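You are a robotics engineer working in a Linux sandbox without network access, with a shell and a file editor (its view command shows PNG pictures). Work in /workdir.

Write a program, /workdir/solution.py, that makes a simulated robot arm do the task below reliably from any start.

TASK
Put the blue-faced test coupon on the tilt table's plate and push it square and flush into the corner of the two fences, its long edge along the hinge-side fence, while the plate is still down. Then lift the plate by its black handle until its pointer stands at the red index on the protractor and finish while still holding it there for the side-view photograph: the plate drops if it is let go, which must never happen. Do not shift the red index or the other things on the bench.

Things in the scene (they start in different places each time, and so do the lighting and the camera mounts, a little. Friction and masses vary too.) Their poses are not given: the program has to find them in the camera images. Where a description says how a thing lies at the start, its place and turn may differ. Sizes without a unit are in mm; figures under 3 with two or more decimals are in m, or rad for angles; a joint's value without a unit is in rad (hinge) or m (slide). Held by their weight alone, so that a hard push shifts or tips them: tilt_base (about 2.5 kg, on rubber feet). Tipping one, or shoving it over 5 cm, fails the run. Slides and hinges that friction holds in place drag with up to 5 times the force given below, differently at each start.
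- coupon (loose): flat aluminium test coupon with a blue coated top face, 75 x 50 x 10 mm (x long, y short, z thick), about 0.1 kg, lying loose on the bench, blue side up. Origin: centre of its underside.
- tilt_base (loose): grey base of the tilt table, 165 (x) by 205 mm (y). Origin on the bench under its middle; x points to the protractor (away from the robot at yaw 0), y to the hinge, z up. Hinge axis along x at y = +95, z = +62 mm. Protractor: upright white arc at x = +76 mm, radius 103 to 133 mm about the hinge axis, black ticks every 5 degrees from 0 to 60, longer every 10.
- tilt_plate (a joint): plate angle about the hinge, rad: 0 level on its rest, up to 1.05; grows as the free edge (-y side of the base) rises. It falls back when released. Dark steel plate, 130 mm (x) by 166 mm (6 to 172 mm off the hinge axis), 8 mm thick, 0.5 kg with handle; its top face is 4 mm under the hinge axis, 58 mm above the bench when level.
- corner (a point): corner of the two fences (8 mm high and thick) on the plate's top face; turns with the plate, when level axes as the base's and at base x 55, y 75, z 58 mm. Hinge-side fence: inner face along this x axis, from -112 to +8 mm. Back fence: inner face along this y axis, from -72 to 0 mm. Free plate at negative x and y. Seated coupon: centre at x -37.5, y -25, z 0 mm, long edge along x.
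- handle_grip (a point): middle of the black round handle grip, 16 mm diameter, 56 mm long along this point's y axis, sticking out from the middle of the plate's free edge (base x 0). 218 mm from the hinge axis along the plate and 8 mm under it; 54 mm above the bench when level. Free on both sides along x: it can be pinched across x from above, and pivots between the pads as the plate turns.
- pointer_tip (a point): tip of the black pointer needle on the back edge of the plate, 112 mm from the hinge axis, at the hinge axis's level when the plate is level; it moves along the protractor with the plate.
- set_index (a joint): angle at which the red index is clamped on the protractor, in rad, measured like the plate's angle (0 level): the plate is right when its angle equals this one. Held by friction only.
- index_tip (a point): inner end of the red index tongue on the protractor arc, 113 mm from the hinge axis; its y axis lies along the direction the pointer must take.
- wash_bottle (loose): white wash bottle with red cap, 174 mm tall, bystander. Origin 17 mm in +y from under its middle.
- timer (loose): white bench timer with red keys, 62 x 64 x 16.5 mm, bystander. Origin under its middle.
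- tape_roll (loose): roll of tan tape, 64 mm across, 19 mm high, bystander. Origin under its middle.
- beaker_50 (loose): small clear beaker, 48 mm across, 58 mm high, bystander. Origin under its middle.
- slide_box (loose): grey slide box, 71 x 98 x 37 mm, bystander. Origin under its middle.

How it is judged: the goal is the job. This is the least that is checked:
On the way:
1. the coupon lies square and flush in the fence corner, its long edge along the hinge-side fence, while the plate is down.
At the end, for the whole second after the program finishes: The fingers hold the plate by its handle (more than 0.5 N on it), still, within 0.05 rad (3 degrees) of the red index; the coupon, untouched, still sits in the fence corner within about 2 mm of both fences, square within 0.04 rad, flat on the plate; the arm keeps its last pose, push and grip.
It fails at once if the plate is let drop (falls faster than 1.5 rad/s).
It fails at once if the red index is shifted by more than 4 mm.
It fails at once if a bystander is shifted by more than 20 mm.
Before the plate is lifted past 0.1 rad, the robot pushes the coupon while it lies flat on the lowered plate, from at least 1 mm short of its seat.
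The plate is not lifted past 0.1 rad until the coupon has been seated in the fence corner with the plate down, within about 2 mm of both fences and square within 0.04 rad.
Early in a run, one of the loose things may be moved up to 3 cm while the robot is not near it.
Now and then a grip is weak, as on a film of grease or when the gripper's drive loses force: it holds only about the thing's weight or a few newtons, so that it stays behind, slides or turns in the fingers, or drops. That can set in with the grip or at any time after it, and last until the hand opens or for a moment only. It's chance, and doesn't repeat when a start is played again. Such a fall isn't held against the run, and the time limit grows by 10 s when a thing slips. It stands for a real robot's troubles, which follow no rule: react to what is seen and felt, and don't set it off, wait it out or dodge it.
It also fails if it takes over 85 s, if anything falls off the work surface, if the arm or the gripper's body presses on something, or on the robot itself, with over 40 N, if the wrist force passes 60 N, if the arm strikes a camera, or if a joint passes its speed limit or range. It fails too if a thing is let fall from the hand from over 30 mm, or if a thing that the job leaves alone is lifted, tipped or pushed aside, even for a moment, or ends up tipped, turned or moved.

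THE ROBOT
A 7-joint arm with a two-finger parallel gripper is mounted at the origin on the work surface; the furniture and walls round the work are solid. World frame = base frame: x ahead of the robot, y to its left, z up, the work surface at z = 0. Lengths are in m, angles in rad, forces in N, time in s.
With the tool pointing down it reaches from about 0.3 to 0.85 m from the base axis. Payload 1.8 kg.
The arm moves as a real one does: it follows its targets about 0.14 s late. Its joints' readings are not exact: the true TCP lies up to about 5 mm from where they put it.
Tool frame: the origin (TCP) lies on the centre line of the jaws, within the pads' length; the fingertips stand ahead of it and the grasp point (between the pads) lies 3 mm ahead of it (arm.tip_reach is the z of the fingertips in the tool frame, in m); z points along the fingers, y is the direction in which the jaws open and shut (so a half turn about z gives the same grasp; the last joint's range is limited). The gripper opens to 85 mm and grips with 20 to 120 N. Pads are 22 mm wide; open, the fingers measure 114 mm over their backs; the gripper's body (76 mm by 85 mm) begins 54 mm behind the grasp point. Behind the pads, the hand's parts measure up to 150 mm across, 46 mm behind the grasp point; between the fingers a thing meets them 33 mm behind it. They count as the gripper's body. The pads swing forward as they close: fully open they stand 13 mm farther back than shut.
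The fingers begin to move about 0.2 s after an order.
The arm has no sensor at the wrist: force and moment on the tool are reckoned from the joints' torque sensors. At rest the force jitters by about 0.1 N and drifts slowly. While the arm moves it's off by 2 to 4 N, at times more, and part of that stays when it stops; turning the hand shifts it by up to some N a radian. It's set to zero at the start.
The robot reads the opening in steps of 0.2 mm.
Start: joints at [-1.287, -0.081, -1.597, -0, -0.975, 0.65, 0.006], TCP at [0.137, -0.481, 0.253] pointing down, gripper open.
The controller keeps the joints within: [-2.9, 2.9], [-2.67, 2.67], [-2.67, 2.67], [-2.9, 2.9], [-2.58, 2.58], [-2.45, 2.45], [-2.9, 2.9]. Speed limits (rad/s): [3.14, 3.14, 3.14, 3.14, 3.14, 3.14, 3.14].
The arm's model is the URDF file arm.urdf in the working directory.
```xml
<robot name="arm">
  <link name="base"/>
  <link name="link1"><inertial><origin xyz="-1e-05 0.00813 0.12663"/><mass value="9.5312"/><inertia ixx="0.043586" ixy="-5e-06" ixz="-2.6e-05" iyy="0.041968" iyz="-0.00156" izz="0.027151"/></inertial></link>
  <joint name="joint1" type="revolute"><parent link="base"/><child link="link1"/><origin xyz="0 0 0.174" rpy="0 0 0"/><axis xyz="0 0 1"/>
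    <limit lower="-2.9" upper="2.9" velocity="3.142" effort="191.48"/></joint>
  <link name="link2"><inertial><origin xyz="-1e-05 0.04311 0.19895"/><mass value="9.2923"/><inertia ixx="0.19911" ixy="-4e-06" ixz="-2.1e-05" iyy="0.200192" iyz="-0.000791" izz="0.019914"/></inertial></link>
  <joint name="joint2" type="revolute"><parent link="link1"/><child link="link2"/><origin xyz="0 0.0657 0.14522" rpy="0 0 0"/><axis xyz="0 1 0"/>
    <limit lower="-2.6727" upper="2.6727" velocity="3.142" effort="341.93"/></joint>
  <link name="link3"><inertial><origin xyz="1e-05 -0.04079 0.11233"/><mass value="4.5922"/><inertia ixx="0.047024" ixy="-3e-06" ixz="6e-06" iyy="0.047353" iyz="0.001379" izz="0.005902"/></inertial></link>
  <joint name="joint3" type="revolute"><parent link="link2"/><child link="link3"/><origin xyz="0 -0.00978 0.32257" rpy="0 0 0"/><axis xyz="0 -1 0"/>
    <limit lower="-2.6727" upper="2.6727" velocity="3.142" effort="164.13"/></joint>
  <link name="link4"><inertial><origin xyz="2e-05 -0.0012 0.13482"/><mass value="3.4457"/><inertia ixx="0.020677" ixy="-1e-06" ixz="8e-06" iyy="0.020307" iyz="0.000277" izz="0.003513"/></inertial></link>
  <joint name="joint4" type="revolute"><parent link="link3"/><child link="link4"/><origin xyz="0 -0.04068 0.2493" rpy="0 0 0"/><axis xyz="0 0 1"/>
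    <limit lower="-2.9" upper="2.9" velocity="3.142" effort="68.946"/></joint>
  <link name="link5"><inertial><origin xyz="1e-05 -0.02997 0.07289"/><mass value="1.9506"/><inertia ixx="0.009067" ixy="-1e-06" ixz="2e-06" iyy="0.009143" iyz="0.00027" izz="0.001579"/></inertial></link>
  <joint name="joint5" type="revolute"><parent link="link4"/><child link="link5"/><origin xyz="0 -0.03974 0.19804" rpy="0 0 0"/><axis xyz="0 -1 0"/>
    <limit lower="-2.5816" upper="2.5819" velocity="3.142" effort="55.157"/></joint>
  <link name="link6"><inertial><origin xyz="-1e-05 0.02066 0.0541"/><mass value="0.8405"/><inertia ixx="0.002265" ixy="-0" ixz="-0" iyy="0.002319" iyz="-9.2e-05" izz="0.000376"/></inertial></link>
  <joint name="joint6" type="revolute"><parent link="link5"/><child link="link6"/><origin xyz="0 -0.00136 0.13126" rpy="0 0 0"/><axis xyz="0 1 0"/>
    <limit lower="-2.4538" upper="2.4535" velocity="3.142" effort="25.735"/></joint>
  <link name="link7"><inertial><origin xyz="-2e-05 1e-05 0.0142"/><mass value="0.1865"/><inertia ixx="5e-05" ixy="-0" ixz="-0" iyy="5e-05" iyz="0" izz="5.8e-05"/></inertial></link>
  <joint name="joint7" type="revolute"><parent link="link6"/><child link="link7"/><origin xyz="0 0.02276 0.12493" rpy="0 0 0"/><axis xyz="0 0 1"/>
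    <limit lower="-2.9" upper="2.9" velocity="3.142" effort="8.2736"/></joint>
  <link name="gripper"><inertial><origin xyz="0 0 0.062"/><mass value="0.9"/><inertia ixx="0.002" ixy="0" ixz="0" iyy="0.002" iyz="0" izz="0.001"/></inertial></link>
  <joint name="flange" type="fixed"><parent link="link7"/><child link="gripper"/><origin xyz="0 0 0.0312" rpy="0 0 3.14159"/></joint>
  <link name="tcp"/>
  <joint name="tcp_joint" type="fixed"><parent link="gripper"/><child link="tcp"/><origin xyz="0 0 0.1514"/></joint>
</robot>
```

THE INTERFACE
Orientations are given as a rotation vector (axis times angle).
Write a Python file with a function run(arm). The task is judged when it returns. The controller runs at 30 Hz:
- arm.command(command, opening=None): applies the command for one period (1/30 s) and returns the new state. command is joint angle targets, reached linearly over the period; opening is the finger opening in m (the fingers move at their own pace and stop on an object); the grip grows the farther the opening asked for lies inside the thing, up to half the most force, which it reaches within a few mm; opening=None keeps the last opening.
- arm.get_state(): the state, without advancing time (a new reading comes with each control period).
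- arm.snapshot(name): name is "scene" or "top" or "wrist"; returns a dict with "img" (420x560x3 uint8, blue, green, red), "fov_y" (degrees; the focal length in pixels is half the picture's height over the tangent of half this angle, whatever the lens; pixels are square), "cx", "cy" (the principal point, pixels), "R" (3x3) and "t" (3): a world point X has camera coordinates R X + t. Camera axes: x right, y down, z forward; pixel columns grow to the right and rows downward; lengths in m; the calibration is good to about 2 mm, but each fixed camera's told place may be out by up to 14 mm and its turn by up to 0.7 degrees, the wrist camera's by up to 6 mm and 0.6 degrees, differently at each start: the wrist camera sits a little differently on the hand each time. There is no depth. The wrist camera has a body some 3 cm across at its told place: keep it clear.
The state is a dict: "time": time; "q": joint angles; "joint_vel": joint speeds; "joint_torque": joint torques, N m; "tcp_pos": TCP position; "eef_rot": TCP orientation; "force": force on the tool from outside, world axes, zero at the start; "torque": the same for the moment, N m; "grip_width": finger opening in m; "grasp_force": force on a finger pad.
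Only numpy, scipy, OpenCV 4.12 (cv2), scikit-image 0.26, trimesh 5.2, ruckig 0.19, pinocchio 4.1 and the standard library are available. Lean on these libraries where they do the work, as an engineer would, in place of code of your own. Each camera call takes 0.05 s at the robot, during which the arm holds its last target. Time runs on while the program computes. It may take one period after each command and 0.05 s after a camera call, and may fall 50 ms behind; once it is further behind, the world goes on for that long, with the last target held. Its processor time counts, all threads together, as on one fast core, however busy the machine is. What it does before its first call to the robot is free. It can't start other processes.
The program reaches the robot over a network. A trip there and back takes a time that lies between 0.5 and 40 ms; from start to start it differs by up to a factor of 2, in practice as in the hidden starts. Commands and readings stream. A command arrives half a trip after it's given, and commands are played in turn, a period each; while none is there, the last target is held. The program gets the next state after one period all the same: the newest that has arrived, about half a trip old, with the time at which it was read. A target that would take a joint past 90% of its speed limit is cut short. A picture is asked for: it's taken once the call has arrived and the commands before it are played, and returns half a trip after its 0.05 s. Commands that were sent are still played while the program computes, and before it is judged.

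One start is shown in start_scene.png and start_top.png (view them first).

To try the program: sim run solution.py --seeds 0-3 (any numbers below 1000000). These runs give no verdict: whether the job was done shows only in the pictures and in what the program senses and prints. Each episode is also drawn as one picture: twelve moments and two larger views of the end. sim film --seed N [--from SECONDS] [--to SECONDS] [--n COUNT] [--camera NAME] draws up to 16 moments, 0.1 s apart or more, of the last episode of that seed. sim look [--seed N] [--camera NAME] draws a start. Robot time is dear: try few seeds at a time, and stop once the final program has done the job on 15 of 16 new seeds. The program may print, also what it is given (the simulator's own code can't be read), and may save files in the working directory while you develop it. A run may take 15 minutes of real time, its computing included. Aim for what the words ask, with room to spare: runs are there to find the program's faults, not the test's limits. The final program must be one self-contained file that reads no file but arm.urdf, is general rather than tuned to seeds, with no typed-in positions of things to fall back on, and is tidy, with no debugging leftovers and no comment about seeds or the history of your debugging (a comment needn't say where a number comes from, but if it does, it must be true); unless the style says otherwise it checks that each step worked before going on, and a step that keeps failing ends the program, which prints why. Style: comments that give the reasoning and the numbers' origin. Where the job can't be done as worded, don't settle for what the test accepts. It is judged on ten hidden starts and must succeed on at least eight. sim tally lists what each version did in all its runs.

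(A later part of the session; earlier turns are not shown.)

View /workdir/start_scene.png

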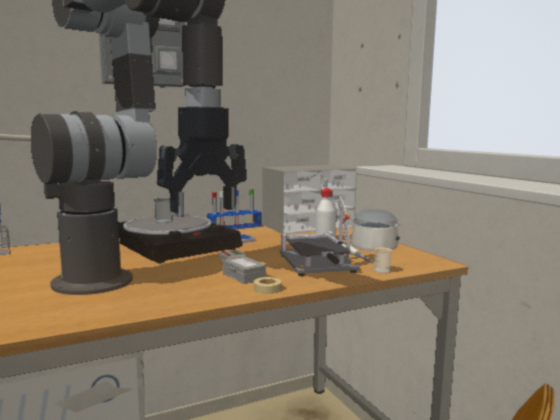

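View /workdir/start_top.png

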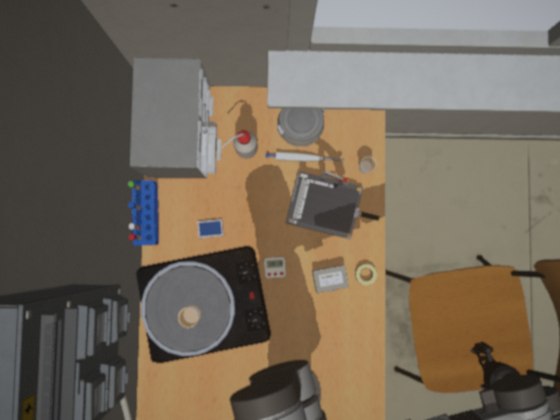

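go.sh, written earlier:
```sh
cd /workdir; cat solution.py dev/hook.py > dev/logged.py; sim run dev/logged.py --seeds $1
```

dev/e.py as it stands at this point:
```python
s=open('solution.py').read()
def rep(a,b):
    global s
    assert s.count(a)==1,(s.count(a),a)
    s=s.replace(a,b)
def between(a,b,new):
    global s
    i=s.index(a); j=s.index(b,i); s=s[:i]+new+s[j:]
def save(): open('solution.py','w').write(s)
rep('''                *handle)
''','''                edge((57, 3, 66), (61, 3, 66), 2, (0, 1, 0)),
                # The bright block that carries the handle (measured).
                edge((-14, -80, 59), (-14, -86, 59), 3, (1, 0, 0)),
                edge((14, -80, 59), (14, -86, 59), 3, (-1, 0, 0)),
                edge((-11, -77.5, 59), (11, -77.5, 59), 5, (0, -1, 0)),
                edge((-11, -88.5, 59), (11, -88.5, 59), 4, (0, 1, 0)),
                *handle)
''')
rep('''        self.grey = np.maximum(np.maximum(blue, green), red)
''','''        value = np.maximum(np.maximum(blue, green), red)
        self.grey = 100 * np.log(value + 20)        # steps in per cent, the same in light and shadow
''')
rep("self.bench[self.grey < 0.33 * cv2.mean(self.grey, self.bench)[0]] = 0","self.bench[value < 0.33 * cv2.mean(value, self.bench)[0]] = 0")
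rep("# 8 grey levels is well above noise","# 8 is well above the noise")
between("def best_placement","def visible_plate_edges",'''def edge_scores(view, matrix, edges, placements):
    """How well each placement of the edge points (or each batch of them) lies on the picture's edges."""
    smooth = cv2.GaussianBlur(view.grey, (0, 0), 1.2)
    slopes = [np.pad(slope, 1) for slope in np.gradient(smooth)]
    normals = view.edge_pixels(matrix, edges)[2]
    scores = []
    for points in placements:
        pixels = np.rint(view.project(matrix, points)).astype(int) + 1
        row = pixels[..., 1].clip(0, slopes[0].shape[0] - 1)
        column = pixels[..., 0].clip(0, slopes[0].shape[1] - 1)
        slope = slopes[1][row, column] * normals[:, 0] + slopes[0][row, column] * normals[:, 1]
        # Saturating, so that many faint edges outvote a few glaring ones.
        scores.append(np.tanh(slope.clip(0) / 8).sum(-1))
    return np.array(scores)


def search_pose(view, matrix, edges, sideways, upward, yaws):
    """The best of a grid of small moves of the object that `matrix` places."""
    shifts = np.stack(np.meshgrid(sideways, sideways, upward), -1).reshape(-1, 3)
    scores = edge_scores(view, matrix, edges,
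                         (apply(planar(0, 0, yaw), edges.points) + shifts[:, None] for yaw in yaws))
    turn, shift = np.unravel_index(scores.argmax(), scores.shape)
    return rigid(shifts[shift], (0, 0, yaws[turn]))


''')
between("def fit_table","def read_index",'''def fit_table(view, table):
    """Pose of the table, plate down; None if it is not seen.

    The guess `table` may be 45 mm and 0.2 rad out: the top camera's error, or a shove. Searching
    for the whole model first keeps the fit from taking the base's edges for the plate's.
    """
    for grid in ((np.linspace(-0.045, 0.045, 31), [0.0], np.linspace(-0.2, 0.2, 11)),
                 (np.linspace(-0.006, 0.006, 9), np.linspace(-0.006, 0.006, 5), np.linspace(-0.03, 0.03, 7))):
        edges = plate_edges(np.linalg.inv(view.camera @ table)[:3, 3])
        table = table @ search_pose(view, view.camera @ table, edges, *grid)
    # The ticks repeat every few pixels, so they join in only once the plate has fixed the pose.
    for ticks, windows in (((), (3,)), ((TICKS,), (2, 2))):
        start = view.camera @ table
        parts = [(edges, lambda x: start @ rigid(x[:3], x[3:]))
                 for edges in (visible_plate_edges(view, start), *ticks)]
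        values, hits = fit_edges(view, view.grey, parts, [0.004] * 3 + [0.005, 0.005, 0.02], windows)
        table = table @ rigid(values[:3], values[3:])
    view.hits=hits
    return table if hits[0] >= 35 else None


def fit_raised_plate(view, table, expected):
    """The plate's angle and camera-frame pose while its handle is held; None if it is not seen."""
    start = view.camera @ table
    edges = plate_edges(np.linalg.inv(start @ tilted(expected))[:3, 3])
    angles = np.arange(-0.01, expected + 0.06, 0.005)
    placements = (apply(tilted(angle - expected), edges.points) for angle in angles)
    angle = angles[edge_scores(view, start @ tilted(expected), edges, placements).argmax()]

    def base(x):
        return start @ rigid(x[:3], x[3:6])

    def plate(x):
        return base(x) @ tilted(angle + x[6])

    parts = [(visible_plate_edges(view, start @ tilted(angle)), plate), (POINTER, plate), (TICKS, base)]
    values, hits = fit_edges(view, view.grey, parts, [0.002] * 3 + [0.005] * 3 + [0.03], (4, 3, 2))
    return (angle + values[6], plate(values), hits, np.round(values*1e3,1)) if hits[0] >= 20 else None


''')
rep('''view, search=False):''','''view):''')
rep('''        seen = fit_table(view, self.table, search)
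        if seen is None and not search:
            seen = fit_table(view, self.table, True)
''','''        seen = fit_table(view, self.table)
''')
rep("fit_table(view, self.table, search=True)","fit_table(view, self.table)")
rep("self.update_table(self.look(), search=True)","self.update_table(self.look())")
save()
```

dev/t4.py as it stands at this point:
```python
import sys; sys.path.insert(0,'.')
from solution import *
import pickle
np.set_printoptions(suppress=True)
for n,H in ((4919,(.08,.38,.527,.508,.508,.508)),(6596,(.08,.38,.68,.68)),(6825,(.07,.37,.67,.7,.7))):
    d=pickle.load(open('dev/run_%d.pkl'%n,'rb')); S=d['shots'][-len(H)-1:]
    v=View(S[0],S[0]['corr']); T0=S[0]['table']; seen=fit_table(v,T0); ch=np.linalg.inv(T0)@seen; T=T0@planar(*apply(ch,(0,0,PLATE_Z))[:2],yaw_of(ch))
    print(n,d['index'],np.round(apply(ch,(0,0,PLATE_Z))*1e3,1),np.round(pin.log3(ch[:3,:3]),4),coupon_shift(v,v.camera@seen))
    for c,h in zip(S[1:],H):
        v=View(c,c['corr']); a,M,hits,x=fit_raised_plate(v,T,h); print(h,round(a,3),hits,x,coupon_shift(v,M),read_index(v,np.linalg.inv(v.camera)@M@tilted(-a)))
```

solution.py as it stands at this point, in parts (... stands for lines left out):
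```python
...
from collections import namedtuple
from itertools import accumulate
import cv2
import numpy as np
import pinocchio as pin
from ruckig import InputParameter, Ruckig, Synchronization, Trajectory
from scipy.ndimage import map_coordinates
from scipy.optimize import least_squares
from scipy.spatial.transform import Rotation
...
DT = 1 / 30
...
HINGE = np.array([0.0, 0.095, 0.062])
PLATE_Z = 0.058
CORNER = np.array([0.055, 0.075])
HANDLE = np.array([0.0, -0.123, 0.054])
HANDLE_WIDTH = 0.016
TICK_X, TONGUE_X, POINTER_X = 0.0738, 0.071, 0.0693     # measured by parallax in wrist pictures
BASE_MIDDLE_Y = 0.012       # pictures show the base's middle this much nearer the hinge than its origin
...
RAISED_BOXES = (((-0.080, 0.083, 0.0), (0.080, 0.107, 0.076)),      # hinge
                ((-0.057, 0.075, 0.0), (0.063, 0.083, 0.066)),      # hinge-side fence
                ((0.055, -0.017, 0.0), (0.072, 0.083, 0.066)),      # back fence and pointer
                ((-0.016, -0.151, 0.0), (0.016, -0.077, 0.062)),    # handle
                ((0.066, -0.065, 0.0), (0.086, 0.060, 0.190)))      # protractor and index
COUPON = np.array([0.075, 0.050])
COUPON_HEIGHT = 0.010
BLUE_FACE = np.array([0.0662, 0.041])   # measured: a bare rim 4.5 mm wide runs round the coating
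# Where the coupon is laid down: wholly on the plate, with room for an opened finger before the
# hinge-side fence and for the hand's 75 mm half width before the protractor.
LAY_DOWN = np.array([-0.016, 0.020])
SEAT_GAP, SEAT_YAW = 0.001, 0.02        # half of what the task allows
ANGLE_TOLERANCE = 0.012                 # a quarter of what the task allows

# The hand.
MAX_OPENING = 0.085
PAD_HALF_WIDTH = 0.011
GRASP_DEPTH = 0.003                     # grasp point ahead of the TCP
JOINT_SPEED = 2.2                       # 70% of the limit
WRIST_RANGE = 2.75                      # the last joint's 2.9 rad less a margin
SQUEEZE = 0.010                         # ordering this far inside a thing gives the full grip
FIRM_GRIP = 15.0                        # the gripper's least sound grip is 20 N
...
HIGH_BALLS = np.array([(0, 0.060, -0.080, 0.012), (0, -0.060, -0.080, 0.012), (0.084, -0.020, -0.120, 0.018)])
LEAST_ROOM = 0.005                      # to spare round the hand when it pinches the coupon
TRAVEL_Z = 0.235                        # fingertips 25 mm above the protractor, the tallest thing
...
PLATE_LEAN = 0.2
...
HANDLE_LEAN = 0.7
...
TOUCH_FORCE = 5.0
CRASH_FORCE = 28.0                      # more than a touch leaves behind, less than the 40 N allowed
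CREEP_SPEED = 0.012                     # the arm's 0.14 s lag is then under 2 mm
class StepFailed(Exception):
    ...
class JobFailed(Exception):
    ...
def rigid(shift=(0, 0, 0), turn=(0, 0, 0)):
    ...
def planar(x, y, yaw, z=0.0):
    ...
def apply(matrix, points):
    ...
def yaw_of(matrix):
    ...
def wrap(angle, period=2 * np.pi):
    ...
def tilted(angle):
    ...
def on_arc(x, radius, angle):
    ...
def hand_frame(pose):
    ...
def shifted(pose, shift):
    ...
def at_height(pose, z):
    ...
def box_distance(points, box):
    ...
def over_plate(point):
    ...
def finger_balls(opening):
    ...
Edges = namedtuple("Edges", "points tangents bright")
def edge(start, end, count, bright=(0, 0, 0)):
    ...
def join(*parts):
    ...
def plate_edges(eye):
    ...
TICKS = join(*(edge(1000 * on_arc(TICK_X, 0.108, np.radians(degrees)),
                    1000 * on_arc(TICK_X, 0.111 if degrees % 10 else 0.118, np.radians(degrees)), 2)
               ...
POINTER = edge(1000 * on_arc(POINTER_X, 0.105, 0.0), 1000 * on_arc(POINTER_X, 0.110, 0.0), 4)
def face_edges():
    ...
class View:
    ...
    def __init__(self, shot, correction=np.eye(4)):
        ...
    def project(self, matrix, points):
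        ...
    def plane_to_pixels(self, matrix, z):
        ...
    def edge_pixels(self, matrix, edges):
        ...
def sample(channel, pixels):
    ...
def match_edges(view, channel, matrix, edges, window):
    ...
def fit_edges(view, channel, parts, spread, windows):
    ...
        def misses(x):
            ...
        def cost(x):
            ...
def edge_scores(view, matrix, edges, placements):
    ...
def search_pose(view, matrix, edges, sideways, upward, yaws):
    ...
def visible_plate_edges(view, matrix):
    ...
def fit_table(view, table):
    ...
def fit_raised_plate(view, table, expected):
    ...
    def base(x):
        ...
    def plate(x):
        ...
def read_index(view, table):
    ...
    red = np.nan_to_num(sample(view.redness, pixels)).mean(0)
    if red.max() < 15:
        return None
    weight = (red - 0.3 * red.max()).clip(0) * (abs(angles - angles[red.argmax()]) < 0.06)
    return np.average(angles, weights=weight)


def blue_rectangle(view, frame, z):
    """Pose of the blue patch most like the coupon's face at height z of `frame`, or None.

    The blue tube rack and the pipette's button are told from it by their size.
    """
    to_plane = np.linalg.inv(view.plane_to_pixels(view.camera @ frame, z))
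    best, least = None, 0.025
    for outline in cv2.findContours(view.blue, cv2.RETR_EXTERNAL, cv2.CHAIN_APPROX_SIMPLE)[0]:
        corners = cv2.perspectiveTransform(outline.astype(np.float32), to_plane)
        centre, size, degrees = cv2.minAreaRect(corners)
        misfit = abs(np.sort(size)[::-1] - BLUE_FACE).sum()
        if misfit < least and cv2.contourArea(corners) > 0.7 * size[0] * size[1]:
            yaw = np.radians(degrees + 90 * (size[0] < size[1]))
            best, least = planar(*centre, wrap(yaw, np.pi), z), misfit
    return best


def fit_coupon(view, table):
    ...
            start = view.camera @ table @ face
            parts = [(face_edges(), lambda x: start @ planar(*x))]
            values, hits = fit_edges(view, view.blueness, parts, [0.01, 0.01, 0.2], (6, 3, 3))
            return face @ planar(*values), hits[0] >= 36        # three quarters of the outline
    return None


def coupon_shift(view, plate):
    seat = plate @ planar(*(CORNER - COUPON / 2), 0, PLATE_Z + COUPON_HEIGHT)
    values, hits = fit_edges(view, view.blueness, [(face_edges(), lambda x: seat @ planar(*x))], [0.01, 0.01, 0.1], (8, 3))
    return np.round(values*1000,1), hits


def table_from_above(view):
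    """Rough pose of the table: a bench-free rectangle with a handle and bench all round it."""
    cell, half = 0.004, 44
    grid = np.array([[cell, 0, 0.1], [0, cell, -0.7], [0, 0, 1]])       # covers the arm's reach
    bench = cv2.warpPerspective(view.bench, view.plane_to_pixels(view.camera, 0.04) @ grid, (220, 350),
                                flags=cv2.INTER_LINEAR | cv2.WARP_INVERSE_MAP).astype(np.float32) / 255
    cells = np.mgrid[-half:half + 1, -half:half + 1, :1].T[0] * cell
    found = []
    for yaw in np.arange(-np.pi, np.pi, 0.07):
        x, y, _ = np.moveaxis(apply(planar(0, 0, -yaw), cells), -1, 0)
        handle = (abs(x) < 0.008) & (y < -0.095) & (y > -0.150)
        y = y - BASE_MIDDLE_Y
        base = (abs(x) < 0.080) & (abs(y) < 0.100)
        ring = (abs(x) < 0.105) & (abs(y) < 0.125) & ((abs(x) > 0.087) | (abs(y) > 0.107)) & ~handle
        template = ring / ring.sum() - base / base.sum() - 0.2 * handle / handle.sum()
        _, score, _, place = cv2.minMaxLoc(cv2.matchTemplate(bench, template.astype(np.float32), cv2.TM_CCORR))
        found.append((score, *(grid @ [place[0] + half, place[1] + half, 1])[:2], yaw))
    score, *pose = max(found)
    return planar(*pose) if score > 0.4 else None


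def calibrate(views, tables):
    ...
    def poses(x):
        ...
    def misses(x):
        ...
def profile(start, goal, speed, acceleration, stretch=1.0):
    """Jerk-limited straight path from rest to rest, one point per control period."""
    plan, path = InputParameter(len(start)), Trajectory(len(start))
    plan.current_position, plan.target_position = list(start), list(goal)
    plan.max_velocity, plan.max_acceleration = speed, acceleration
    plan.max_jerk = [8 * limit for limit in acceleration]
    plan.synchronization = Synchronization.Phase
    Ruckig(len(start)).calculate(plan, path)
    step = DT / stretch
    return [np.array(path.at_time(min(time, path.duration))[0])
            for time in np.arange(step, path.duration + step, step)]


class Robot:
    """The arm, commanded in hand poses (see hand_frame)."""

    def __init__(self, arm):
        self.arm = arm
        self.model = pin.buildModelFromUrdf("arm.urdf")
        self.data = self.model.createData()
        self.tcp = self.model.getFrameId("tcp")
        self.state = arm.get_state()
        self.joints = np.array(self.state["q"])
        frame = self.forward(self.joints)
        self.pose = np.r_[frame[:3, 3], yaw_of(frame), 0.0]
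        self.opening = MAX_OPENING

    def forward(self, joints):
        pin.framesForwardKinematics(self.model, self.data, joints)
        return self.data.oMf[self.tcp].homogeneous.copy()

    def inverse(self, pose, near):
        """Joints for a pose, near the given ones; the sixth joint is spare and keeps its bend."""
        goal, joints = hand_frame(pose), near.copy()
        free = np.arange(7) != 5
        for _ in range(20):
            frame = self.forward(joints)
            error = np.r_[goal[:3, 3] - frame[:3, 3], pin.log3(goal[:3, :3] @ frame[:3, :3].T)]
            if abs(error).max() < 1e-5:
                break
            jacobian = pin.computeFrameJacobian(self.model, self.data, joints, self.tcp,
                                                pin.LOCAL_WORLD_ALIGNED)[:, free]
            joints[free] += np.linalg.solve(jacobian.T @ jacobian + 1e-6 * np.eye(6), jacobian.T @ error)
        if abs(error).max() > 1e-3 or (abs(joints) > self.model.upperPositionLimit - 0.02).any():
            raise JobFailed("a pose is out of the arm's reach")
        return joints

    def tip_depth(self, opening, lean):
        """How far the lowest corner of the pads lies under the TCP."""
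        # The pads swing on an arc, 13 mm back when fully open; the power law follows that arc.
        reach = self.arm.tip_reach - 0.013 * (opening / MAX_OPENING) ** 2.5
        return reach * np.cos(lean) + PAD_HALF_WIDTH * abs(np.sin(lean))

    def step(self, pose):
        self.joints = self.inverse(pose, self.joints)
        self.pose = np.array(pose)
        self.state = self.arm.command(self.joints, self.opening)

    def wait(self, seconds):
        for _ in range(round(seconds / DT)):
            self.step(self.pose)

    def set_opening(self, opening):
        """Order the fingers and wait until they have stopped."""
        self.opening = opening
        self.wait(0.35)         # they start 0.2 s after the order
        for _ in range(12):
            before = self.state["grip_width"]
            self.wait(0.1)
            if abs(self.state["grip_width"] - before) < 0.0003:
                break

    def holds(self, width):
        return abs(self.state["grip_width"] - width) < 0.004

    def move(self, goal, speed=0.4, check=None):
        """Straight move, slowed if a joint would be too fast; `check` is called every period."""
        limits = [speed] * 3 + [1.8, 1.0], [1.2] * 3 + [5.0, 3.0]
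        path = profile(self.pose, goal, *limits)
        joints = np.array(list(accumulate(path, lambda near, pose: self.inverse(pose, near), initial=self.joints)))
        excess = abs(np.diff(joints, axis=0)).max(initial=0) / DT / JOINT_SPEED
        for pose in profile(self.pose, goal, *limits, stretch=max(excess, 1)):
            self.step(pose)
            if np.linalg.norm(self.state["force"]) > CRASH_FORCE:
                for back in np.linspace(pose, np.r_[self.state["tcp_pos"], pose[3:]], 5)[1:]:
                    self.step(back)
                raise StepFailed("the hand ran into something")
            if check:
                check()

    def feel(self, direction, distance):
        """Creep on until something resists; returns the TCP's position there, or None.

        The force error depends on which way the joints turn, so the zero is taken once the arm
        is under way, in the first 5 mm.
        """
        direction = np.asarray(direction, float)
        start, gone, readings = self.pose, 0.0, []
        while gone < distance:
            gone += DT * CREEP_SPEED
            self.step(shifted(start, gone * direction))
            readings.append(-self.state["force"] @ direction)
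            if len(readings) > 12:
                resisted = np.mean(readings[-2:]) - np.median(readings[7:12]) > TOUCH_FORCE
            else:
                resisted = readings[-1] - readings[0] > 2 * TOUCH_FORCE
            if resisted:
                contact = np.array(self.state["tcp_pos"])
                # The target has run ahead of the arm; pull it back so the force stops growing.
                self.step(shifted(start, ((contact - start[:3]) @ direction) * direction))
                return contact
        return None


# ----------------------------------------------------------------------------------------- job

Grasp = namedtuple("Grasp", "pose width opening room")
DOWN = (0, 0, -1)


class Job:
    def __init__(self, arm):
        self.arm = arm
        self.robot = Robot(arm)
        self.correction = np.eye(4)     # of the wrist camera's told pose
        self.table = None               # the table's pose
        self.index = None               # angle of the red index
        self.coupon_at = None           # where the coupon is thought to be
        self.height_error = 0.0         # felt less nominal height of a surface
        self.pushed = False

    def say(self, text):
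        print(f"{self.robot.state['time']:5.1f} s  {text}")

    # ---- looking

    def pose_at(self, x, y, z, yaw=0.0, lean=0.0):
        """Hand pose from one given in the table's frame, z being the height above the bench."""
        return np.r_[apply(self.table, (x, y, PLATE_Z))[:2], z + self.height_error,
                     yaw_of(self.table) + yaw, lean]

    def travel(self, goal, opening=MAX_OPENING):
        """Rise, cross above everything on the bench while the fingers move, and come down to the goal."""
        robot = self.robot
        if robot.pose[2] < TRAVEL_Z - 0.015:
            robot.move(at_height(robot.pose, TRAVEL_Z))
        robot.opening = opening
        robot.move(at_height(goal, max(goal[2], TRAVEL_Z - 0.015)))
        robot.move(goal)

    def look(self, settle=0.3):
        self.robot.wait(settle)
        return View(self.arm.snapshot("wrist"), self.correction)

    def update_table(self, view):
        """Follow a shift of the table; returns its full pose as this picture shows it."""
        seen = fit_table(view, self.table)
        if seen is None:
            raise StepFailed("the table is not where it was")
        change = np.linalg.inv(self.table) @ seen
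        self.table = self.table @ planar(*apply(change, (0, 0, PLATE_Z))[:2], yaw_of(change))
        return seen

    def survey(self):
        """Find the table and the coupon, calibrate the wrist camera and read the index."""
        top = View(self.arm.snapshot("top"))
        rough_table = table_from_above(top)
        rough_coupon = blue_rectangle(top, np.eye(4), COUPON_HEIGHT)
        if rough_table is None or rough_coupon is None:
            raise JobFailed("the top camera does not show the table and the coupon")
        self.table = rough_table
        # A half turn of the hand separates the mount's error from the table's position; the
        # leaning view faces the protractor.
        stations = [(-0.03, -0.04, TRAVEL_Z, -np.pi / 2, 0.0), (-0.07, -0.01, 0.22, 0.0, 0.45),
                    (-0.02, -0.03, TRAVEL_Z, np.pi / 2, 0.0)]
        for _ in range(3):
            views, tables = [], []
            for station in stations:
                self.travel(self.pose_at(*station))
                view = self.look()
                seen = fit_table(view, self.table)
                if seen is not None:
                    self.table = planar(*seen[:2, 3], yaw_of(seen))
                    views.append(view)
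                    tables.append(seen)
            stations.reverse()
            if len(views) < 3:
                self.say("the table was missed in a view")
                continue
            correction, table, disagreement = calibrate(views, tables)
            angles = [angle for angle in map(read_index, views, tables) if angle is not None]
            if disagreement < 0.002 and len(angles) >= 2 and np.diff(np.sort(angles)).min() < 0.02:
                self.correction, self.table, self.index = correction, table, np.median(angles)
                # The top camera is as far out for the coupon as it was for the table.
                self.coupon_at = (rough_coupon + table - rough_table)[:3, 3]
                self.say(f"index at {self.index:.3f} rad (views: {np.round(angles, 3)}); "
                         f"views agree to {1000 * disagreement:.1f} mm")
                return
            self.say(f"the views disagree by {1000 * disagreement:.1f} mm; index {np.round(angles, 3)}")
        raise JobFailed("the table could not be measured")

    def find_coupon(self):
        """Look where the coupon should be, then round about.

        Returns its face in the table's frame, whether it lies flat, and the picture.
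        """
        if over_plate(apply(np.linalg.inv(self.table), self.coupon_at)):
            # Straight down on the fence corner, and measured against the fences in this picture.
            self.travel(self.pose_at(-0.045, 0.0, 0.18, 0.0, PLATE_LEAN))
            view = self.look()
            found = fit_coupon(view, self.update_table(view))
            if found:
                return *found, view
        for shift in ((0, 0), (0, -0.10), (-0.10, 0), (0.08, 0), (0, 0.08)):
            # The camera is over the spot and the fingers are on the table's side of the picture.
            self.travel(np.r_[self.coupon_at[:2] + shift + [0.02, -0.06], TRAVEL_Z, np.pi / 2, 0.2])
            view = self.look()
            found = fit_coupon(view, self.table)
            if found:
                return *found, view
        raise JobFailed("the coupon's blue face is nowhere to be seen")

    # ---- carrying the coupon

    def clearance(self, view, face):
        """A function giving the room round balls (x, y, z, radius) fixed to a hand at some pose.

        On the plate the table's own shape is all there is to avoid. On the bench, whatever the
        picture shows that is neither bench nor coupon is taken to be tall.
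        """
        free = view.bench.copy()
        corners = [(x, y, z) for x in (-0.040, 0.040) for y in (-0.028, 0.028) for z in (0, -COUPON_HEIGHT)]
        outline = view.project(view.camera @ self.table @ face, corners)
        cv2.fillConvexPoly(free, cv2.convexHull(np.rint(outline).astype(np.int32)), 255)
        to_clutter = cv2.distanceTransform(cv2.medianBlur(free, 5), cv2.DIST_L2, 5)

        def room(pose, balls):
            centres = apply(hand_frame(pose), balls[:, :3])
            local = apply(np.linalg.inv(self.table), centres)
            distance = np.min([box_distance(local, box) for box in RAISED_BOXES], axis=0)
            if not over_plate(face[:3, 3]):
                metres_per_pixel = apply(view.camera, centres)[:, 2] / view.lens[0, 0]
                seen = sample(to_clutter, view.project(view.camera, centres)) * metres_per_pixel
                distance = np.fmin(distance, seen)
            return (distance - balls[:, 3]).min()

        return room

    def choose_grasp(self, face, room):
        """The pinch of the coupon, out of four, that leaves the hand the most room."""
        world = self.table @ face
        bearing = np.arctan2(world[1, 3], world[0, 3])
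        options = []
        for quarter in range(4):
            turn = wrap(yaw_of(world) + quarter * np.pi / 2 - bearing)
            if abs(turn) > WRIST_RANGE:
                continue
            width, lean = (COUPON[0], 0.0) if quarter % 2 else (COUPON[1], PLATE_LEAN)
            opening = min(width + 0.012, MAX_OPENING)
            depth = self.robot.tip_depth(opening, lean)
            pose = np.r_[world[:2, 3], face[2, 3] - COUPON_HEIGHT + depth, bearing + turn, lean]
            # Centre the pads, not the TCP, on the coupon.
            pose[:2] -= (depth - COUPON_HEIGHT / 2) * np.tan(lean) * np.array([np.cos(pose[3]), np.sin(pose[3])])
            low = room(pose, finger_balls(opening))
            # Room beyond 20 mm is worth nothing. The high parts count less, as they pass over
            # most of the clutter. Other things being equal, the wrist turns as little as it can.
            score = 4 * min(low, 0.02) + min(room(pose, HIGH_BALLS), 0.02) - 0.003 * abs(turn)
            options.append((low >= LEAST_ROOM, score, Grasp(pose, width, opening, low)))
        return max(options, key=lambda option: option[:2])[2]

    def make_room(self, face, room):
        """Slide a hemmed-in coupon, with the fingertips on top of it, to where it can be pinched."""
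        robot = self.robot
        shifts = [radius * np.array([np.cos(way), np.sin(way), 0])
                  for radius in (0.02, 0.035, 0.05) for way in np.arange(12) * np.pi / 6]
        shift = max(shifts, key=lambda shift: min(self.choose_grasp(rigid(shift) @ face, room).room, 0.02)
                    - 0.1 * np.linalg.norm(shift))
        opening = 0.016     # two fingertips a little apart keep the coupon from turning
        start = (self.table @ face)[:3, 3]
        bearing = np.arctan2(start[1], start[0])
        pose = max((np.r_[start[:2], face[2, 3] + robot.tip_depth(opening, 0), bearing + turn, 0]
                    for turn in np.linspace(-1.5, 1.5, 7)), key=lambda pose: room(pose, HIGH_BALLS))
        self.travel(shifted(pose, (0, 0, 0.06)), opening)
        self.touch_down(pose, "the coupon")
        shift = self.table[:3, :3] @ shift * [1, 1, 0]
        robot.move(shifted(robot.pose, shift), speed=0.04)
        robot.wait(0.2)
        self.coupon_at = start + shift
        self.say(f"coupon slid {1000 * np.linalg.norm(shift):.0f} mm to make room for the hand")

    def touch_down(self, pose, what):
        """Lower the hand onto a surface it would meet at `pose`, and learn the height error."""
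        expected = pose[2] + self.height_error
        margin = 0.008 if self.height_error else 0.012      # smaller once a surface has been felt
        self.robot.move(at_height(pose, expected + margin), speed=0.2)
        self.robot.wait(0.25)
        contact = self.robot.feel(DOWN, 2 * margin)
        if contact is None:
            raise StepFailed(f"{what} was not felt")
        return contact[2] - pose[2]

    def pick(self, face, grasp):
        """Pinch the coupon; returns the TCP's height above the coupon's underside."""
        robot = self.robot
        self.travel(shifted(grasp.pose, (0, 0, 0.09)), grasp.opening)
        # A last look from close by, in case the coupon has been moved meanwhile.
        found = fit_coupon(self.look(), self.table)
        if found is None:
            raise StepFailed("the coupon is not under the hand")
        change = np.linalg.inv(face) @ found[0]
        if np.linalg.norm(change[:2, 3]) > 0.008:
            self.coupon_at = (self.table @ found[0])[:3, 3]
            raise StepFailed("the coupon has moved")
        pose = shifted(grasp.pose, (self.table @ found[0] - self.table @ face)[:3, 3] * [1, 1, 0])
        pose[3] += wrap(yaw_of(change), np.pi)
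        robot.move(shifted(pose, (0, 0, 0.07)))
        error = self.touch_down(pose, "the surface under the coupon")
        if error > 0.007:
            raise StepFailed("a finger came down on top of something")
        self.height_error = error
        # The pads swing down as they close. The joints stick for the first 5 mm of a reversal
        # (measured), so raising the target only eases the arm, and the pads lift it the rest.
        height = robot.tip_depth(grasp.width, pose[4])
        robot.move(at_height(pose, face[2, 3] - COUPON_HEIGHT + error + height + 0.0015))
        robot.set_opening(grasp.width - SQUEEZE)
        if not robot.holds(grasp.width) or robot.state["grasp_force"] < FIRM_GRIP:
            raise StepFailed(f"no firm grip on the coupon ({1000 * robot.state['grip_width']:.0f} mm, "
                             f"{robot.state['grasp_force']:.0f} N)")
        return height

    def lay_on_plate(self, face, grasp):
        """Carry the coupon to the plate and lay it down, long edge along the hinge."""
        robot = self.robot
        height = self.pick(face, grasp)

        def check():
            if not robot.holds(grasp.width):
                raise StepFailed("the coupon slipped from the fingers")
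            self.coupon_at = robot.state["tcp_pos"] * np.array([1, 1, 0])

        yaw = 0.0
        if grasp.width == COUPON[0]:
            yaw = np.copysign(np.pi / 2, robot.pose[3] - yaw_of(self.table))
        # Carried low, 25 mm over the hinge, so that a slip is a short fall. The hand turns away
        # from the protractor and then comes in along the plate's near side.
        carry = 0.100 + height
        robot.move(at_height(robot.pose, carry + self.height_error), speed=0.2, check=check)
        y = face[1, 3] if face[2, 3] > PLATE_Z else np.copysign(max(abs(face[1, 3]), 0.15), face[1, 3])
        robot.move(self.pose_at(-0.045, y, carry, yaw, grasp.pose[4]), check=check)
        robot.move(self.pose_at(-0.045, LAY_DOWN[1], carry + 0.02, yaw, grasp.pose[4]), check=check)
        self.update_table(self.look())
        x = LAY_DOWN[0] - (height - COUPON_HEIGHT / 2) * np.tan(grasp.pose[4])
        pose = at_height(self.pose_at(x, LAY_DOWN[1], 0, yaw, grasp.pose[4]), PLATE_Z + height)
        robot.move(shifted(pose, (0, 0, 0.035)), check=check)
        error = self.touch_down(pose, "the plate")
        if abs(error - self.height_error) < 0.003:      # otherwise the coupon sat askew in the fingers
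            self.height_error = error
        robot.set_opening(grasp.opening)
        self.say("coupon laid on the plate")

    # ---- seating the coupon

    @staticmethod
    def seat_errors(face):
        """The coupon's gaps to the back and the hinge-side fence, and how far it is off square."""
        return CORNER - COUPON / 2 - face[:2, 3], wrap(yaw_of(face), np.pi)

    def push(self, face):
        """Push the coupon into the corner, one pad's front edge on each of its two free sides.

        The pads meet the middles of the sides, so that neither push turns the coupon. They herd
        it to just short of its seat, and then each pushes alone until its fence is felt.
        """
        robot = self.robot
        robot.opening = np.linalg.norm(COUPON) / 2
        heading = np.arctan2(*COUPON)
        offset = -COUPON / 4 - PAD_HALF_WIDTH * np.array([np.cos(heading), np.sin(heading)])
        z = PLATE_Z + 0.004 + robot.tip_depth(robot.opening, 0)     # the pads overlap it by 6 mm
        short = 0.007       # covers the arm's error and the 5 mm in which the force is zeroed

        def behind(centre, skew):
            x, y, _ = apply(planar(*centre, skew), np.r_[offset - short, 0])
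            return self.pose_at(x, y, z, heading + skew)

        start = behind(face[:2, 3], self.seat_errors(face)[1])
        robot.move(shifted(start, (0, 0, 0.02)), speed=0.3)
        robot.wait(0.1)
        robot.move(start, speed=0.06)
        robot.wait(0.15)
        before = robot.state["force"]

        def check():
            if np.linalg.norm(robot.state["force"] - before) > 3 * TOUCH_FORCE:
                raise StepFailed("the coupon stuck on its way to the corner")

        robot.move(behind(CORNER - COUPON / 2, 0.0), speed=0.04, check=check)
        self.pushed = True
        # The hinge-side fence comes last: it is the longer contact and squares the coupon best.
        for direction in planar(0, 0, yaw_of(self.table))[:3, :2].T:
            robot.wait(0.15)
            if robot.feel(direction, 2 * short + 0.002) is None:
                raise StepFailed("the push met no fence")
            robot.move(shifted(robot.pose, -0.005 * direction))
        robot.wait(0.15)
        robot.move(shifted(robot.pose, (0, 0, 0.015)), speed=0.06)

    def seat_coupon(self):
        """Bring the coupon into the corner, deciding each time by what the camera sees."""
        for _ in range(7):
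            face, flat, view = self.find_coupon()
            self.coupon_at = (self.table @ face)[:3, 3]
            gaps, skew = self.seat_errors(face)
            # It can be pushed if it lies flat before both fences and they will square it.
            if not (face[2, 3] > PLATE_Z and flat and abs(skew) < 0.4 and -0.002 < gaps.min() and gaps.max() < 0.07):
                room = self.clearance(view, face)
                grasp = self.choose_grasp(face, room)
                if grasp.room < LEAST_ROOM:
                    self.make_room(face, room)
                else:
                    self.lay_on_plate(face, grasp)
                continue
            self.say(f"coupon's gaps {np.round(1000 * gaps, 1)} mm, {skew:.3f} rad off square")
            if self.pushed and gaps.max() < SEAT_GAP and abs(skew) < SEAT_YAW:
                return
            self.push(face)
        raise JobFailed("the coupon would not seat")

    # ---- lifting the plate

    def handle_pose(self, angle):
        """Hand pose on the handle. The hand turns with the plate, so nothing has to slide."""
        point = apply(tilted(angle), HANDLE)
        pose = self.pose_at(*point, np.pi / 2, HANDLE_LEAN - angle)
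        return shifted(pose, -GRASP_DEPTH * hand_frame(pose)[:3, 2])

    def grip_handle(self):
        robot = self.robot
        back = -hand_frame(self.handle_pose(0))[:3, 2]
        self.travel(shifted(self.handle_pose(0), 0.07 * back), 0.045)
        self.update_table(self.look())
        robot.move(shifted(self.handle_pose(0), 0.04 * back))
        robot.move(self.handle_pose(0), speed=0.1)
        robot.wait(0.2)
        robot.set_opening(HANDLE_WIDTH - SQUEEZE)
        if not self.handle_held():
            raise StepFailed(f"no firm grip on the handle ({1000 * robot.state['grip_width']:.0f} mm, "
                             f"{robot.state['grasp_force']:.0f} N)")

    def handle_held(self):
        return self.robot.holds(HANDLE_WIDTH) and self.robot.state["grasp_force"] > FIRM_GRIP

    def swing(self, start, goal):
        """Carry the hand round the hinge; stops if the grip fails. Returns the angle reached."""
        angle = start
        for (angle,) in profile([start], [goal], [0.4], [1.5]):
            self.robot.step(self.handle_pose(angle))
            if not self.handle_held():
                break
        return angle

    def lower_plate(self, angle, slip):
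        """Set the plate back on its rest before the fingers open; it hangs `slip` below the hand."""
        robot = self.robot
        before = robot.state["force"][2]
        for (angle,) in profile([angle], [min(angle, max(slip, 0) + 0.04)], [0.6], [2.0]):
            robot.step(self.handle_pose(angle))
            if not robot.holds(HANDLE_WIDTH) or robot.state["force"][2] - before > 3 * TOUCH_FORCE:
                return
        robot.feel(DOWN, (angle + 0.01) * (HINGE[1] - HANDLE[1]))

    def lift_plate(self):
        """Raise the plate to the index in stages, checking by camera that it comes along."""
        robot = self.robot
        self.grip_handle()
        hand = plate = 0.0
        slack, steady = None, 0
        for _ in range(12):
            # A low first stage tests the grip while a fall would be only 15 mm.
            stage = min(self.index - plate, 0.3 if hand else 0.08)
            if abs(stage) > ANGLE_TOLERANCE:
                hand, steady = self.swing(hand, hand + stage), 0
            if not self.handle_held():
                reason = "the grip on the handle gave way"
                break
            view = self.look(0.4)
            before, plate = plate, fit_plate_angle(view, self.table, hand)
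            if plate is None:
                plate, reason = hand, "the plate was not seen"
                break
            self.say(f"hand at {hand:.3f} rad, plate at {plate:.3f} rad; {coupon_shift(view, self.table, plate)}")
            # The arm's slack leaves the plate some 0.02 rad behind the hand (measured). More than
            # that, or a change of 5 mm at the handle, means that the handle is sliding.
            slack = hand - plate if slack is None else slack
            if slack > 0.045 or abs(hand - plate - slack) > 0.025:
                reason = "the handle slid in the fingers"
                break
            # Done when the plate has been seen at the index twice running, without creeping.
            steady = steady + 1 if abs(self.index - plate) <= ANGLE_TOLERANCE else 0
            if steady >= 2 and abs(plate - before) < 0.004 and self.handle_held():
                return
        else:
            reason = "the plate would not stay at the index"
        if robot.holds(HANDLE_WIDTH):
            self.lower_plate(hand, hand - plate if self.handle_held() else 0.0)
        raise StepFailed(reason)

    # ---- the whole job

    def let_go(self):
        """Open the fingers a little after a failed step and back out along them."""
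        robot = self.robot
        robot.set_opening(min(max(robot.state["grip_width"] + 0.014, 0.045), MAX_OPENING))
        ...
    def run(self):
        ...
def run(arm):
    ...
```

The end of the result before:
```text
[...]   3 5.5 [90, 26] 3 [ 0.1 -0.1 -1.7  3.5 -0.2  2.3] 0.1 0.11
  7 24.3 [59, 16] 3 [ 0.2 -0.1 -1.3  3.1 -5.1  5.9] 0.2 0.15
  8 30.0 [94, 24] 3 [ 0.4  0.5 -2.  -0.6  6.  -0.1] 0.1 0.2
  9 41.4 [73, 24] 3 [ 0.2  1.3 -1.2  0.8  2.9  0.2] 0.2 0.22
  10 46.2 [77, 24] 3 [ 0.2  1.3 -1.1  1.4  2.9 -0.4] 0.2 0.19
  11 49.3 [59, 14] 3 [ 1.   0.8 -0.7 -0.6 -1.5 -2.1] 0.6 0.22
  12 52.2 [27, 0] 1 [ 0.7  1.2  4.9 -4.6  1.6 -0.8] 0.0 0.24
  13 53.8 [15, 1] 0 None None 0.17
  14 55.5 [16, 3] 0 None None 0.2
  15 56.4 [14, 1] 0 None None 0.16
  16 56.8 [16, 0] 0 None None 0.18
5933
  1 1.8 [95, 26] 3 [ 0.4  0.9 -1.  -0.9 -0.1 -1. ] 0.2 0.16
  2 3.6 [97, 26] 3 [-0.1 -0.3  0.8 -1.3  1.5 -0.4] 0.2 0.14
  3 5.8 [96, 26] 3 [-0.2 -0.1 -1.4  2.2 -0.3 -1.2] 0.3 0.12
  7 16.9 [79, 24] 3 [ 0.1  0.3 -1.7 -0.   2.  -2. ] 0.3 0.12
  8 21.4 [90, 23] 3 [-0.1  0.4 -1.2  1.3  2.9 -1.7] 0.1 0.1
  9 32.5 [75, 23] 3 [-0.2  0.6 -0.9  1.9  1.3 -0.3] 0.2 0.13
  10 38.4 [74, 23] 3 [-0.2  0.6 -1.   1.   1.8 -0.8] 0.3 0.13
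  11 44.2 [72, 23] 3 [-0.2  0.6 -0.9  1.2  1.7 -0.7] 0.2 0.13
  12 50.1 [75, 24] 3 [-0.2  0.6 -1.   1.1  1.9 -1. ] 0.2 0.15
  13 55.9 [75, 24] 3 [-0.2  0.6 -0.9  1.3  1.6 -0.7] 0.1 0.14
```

```bash
cd /workdir; cat dev/ed.py - > dev/e.py <<'E'
between("def fit_raised_plate","def blue_rectangle",'''def fit_raised_plate(view, table, expected):
    """The plate's camera-frame pose and angle while its handle is held; None if it is not seen.

    The angle rests on the arm's told pose, so it is good to about 0.01 rad.
    """
    start = view.camera @ table
    edges = plate_edges(np.linalg.inv(start @ tilted(expected))[:3, 3])
    # The handle may have slid down the pads, and the told pose may be a few mm out sideways.
    angles = expected + np.arange(-0.15, 0.03, 0.006)
    sideways = np.linspace(-0.005, 0.005, 9)
    shifts = np.stack(np.meshgrid(sideways, sideways, [0.0]), -1).reshape(-1, 3)
    scores = edge_scores(view, start @ tilted(expected), edges,
                         (apply(tilted(angle - expected), edges.points + shifts[:, None]) for angle in angles))
    turn, shift = np.unravel_index(scores.argmax(), scores.shape)
    # Small turns are taken about the handle, which is the best known point.
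    guess = start @ tilted(angles[turn]) @ rigid(shifts[shift] + HANDLE)

    def place(x):
        return guess @ rigid(x[:3], x[3:]) @ rigid(-HANDLE)

    parts = [(join(visible_plate_edges(view, place(np.zeros(6))), POINTER), place)]
    values, hits = fit_edges(view, view.grey, parts, [0.003] * 3 + [0.01] * 3, (3, 2, 2))
    if hits[0] < 25:
        return None
    arm = apply(np.linalg.inv(start) @ place(values), HANDLE) - HINGE
    level = HANDLE - HINGE
    view.hits=hits
    return place(values), np.arctan2(arm[2], -arm[1]) - np.arctan2(level[2], -level[1])


def read_index(view, matrix):
    """Angle of the red tongue above the level of the base or plate that `matrix` places, or None."""
    angles = np.arange(-0.3, 1.1, 0.002)
    pixels = view.project(matrix, on_arc(TONGUE_X, np.linspace(0.116, 0.125, 10)[:, None], angles))
    red = np.nan_to_num(sample(view.redness, pixels)).mean(0)
    if red.max() < 15:
        return None
    weight = (red - 0.3 * red.max()).clip(0) * (abs(angles - angles[red.argmax()]) < 0.06)
    return np.average(angles, weights=weight)


''')
rep("hits[0] >= 35","hits[0] >= 45")
rep("            angles = [angle for angle in map(read_index, views, tables) if angle is not None]\n","""            angles = [read_index(view, view.camera @ seen) for view, seen in zip(views, tables)]
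            angles = [angle for angle in angles if angle is not None]
""")
save()
s=open('dev/t4.py').read(); i=s.index("        v=View(c,c['corr']); a,M")
open('dev/t4.py','w').write(s[:i]+"""        v=View(c,c['corr']); M,a=fit_raised_plate(v,T,h); r=read_index(v,M); print(h,round(a,3),v.hits,r and round(d['index']-r,3),coupon_shift(v,M),np.round(pin.log3((np.linalg.inv(v.camera@T@tilted(a))@M)[:3,:3]),3))
""")
E
python dev/e.py; python dev/t4.py
```

```text
4919 0.4918538469660719 [ 2.7 -0.3 57.9] [-0.0002 -0.0014  0.002 ] (array([ 0.3, -0.1, -2.3]), [48])
0.08 0.066 [52] 0.068 (array([ 0.1, -0.6,  6.8]), [27]) [ 0.001  0.005 -0.005]
0.38 0.341 [48] 0.349 (array([-0.1, -0.4,  0.5]), [26]) [ 0.004  0.003 -0.011]
0.527 0.484 [44] 0.493 (array([-0.1, -0.4,  2.4]), [25]) [ 0.003  0.004 -0.011]
0.508 0.48 [46] 0.494 (array([-0.1, -1. , -1.6]), [27]) [ 0.007  0.002 -0.009]
0.508 0.472 [47] 0.483 (array([-0.1, -0.6,  1.2]), [26]) [ 0.005  0.003 -0.011]
0.508 0.472 [47] 0.482 (array([-0. , -0.5,  0.6]), [26]) [ 0.004  0.003 -0.01 ]
6596 0.6596113018962888 [ 1.3  0.1 57.6] [-0.0047 -0.0036  0.0002] (array([0.1, 0.5, 0.2]), [48])
0.08 0.074 [46] None (array([-0.2,  0.4,  4.5]), [19]) [-0.004  0.003  0.   ]
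0.38 0.354 [47] 0.359 (array([-0.2, -0. ,  4. ]), [24]) [ 0.001  0.001 -0.005]
0.68 0.649 [41] 0.656 (array([-0.2, -0.2,  2. ]), [22]) [-0.003 -0.    -0.008]
0.68 0.649 [41] 0.656 (array([-0.3, -0.2,  1.9]), [22]) [-0.003 -0.    -0.008]
6825 0.6825062921542575 [ 0.9 -0.5 57.3] [-0.0004 -0.0017 -0.0026] (array([-0.5,  0.2,  7.6]), [24])
0.07 0.05 [49] None (array([0., 0., 0.]), [0]) [ 0.    -0.003 -0.002]
0.37 0.342 [50] 0.345 (array([0., 0., 0.]), [0]) [-0.003 -0.004 -0.003]
0.67 0.633 [47] 0.646 (array([0., 0., 0.]), [0]) [ 0.003  0.001 -0.008]
0.7 0.673 [44] 0.68 (array([0., 0., 0.]), [0]) [-0.006  0.003 -0.006]
0.7 0.673 [45] 0.68 (array([0., 0., 0.]), [0]) [-0.006  0.001 -0.007]
```

```bash
cd /workdir; cat dev/ed.py - > dev/e.py <<'E'
s=s.replace("    view.hits=hits\n","")
between("def coupon_shift","def table_from_above",'''def still_seated(view, plate):
    """Whether the part of the coupon in view lies at its seat on the plate that `plate` places."""
    seat = plate @ planar(*(CORNER - COUPON / 2), 0, PLATE_Z + COUPON_HEIGHT)
    edges = face_edges()
    in_view = (view.project(seat, edges.points)[:, 1] > 6).sum()
    values, hits = fit_edges(view, view.blueness, [(edges, lambda x: seat @ planar(*x))], [0.01, 0.01, 0.1], (6, 3))
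    print('   coupon',np.round(values*1e3,1),hits,in_view) #DBG
    return hits[0] >= in_view / 2 and abs(values[:2]).max() < 0.002


''')
rep("ANGLE_TOLERANCE = 0.012                 # a quarter of what the task allows","ANGLE_TOLERANCE = 0.015                 # under a third of what the task allows")
between("    def lower_plate(","    # ---- the whole job",'''    def lower_plate(self):
        """Set the plate back on its rest, by feel, so that the fingers can be opened."""
        robot = self.robot
        before = robot.state["force"][2]
        # Quickly to 0.04 rad, unless the handle has slid and the rest is met sooner.
        for (self.hand_angle,) in profile([self.hand_angle], [min(self.hand_angle, self.sag + 0.04)], [0.5], [2.0]):
            robot.step(self.handle_pose(self.hand_angle))
            if not robot.holds(HANDLE_WIDTH) or robot.state["force"][2] - before > 3 * TOUCH_FORCE:
                return
        robot.feel(DOWN, (self.hand_angle + 0.02) * (HINGE[1] - HANDLE[1]))

    def see_plate(self):
        """Returns a picture, the held plate's pose in it, and the angle left to the index."""
        view = self.look(0.5)
        seen = fit_raised_plate(view, self.table, self.hand_angle)
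        if seen is None:
            raise StepFailed("the plate is not in the fingers where it should be")
        plate, angle = seen
        self.sag = max(self.hand_angle - angle, 0.0)
        # Reading the tongue against the plate itself leaves the arm's errors out.
        to_go = read_index(view, plate)
        if to_go is None or abs(to_go - (self.index - angle)) > 0.05:
            to_go = self.index - angle
        return view, plate, to_go

    def raise_to_index(self):
        """Raise the plate in stages, checking by camera after each that it has come along."""
        _, plate, to_go = self.see_plate()
        pinched_at = apply(plate, HANDLE)
        for _ in range(12):
            resting = abs(to_go) <= ANGLE_TOLERANCE
            if not resting:
                # A low first stage tests the grip while a fall would be only 15 mm.
                self.swing(min(to_go, 0.3 if self.hand_angle else 0.08))
            before = to_go
            view, plate, to_go = self.see_plate()
            slide = np.linalg.norm(apply(plate, HANDLE) - pinched_at)
            self.say(f"{to_go:+.3f} rad to the index; the handle has moved {1000 * slide:.1f} mm in the fingers")
            if slide > 0.006:       # a third of the way off the pads
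                raise StepFailed("the handle slid in the fingers")
            self.check_handle()
            # Done when it is seen at the index twice running, without creeping in between.
            if resting and abs(to_go) <= ANGLE_TOLERANCE and abs(to_go - before) < 0.004:
                if not still_seated(view, plate):
                    raise StepFailed("the coupon has left its seat")
                return
        raise StepFailed("the plate would not stay at the index")

    def lift_plate(self):
        self.hand_angle = self.sag = 0.0
        self.grip_handle()
        try:
            self.raise_to_index()
        except StepFailed:
            if self.robot.holds(HANDLE_WIDTH):
                self.lower_plate()
            raise

''')
between("        if not self.handle_held():\n            raise StepFailed(f\"no firm","    def lower_plate(",'''        self.check_handle()

    def check_handle(self):
        self.robot.check_grip(HANDLE_WIDTH, "the handle")

    def swing(self, angle):
        """Carry the hand on round the hinge by this angle, minding the grip."""
        for (self.hand_angle,) in profile([self.hand_angle], [self.hand_angle + angle], [0.4], [1.5]):
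            self.robot.step(self.handle_pose(self.hand_angle))
            self.check_handle()

''')
between("        if not robot.holds(grasp.width) or robot.state","        return height",'''        robot.check_grip(grasp.width, "the coupon")
''')
rep('''    def move(self, goal''','''    def check_grip(self, width, what):
        if not self.holds(width) or self.state["grasp_force"] < FIRM_GRIP:
            raise StepFailed(f"no firm grip on {what} ({1000 * self.state['grip_width']:.0f} mm, "
                             f"{self.state['grasp_force']:.0f} N)")

    def move(self, goal''')
rep('''        self.pushed = False
''','''        self.pushed = False             # the coupon counts as seated only once it has been pushed
        self.hand_angle = 0.0           # how far the hand has been carried round the hinge
        self.sag = 0.0                  # how far the plate was last seen to hang below that
''')
save()
E
python dev/e.py; bash dev/go.sh 1-2; bash dev/go.sh 4-5
```

```text
seed 1: ran (41.31 s, 0.47 s of it while the program computed)
  peaks (forces smoothed over 0.04 s; joint_speed as a share of its limit): {'wrist_N': 13.59, 'joint_speed': 0.67}
  printed:
      5.8 s  index at 0.594 rad (views: [0.587 0.594 0.595]); views agree to 0.5 mm
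     17.9 s  coupon laid on the plate
     20.1 s  coupon's gaps [32.5 29.6] mm, 0.005 rad off square
     29.0 s  coupon's gaps [0.9 0. ] mm, -0.003 rad off square
     36.1 s  +0.528 rad to the index; the handle has moved 0.4 mm in the fingers
     37.8 s  +0.223 rad to the index; the handle has moved 0.2 mm in the fingers
     39.3 s  +0.000 rad to the index; the handle has moved 0.4 mm in the fingers
     39.9 s  -0.000 rad to the index; the handle has moved 0.4 mm in the fingers
       coupon [-1.4  0.   5.8] [30] 28
     39.9 s  holding the plate at the index
    dev/run_5943.pkl corr [-4.4  3.2 -0.8] tab [ 0.4882 -0.0813  0.0016] 0.228 herr 2.4
seed 2: ran (43.42 s, 0.42 s of it while the program computed)
  peaks (forces smoothed over 0.04 s; joint_speed as a share of its limit): {'wrist_N': 21.02, 'joint_speed': 0.7}
  printed:
      6.0 s  index at 0.492 rad (views: [0.492 0.491 0.492]); views agree to 0.4 mm
     19.8 s  coupon laid on the plate
     21.9 s  coupon's gaps [33.7 29.1] mm, -0.009 rad off square
     31.1 s  coupon's gaps [0.9 0. ] mm, -0.000 rad off square
     38.4 s  +0.432 rad to the index; the handle has moved 1.4 mm in the fingers
     40.2 s  +0.144 rad to the index; the handle has moved 1.3 mm in the fingers
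     41.5 s  -0.003 rad to the index; the handle has moved 1.3 mm in the fingers
     42.1 s  -0.003 rad to the index; the handle has moved 1.4 mm in the fingers
       coupon [-0.5  1.   4.9] [26] 28
     42.1 s  holding the plate at the index
    dev/run_4918.pkl corr [0.6 4.6 0.8] tab [5.712e-01 5.750e-02 4.000e-04] -0.206 herr 2.2
seed 1 drawn, picture: /workdir/pics/film_9_1.png
seed 2 drawn, picture: /workdir/pics/film_9_2.png
2 run
seed 4: ran (53.08 s, 0.87 s of it while the program computed)
  peaks (forces smoothed over 0.04 s; joint_speed as a share of its limit): {'wrist_N': 19.96, 'joint_speed': 0.69}
  printed:
      6.0 s  index at 0.717 rad (views: [0.712 0.717 0.717]); views agree to 0.5 mm
     19.9 s  coupon laid on the plate
     22.1 s  coupon's gaps [33.2 29.3] mm, -0.000 rad off square
     31.1 s  coupon's gaps [1.4 0.5] mm, -0.004 rad off square
     39.2 s  coupon's gaps [-0.4  0.6] mm, -0.004 rad off square
     46.7 s  +0.639 rad to the index; the handle has moved 3.3 mm in the fingers
     48.4 s  +0.342 rad to the index; the handle has moved 3.7 mm in the fingers
     50.1 s  +0.036 rad to the index; the handle has moved 3.1 mm in the fingers
     51.1 s  -0.003 rad to the index; the handle has moved 4.2 mm in the fingers
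     51.7 s  -0.003 rad to the index; the handle has moved 4.2 mm in the fingers
       coupon [-0.1 -0.1 -3.9] [31] 28
     51.7 s  holding the plate at the index
    dev/run_7169.pkl corr [-0.8 -1.1  3.3] tab [ 5.877e-01 -1.260e-02  4.000e-04] -0.205 herr 2.3
seed 5: ran (41.38 s, 0.33 s of it while the program computed)
  peaks (forces smoothed over 0.04 s; joint_speed as a share of its limit): {'wrist_N': 13.19, 'joint_speed': 0.68}
  printed:
      5.6 s  index at 0.409 rad (views: [0.407 0.409 0.409]); views agree to 0.3 mm
     17.4 s  coupon laid on the plate
     20.4 s  coupon's gaps [37.6 30.1] mm, -0.008 rad off square
     29.4 s  coupon's gaps [0.  0.7] mm, -0.000 rad off square
     36.6 s  +0.332 rad to the index; the handle has moved 1.0 mm in the fingers
     38.4 s  +0.036 rad to the index; the handle has moved 1.5 mm in the fingers
     39.4 s  -0.003 rad to the index; the handle has moved 1.3 mm in the fingers
     40.0 s  -0.003 rad to the index; the handle has moved 1.3 mm in the fingers
       coupon [-0.6  0.2  3.7] [28] 26
     40.0 s  holding the plate at the index
    dev/run_4086.pkl corr [ 0.8 -3.2  0.1] tab [ 5.105e-01 -3.290e-02  1.000e-04] -0.108 herr 3.4
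seed 4 drawn, picture: /workdir/pics/film_11_4.png
seed 5 drawn, picture: /workdir/pics/film_11_5.png
2 run
```

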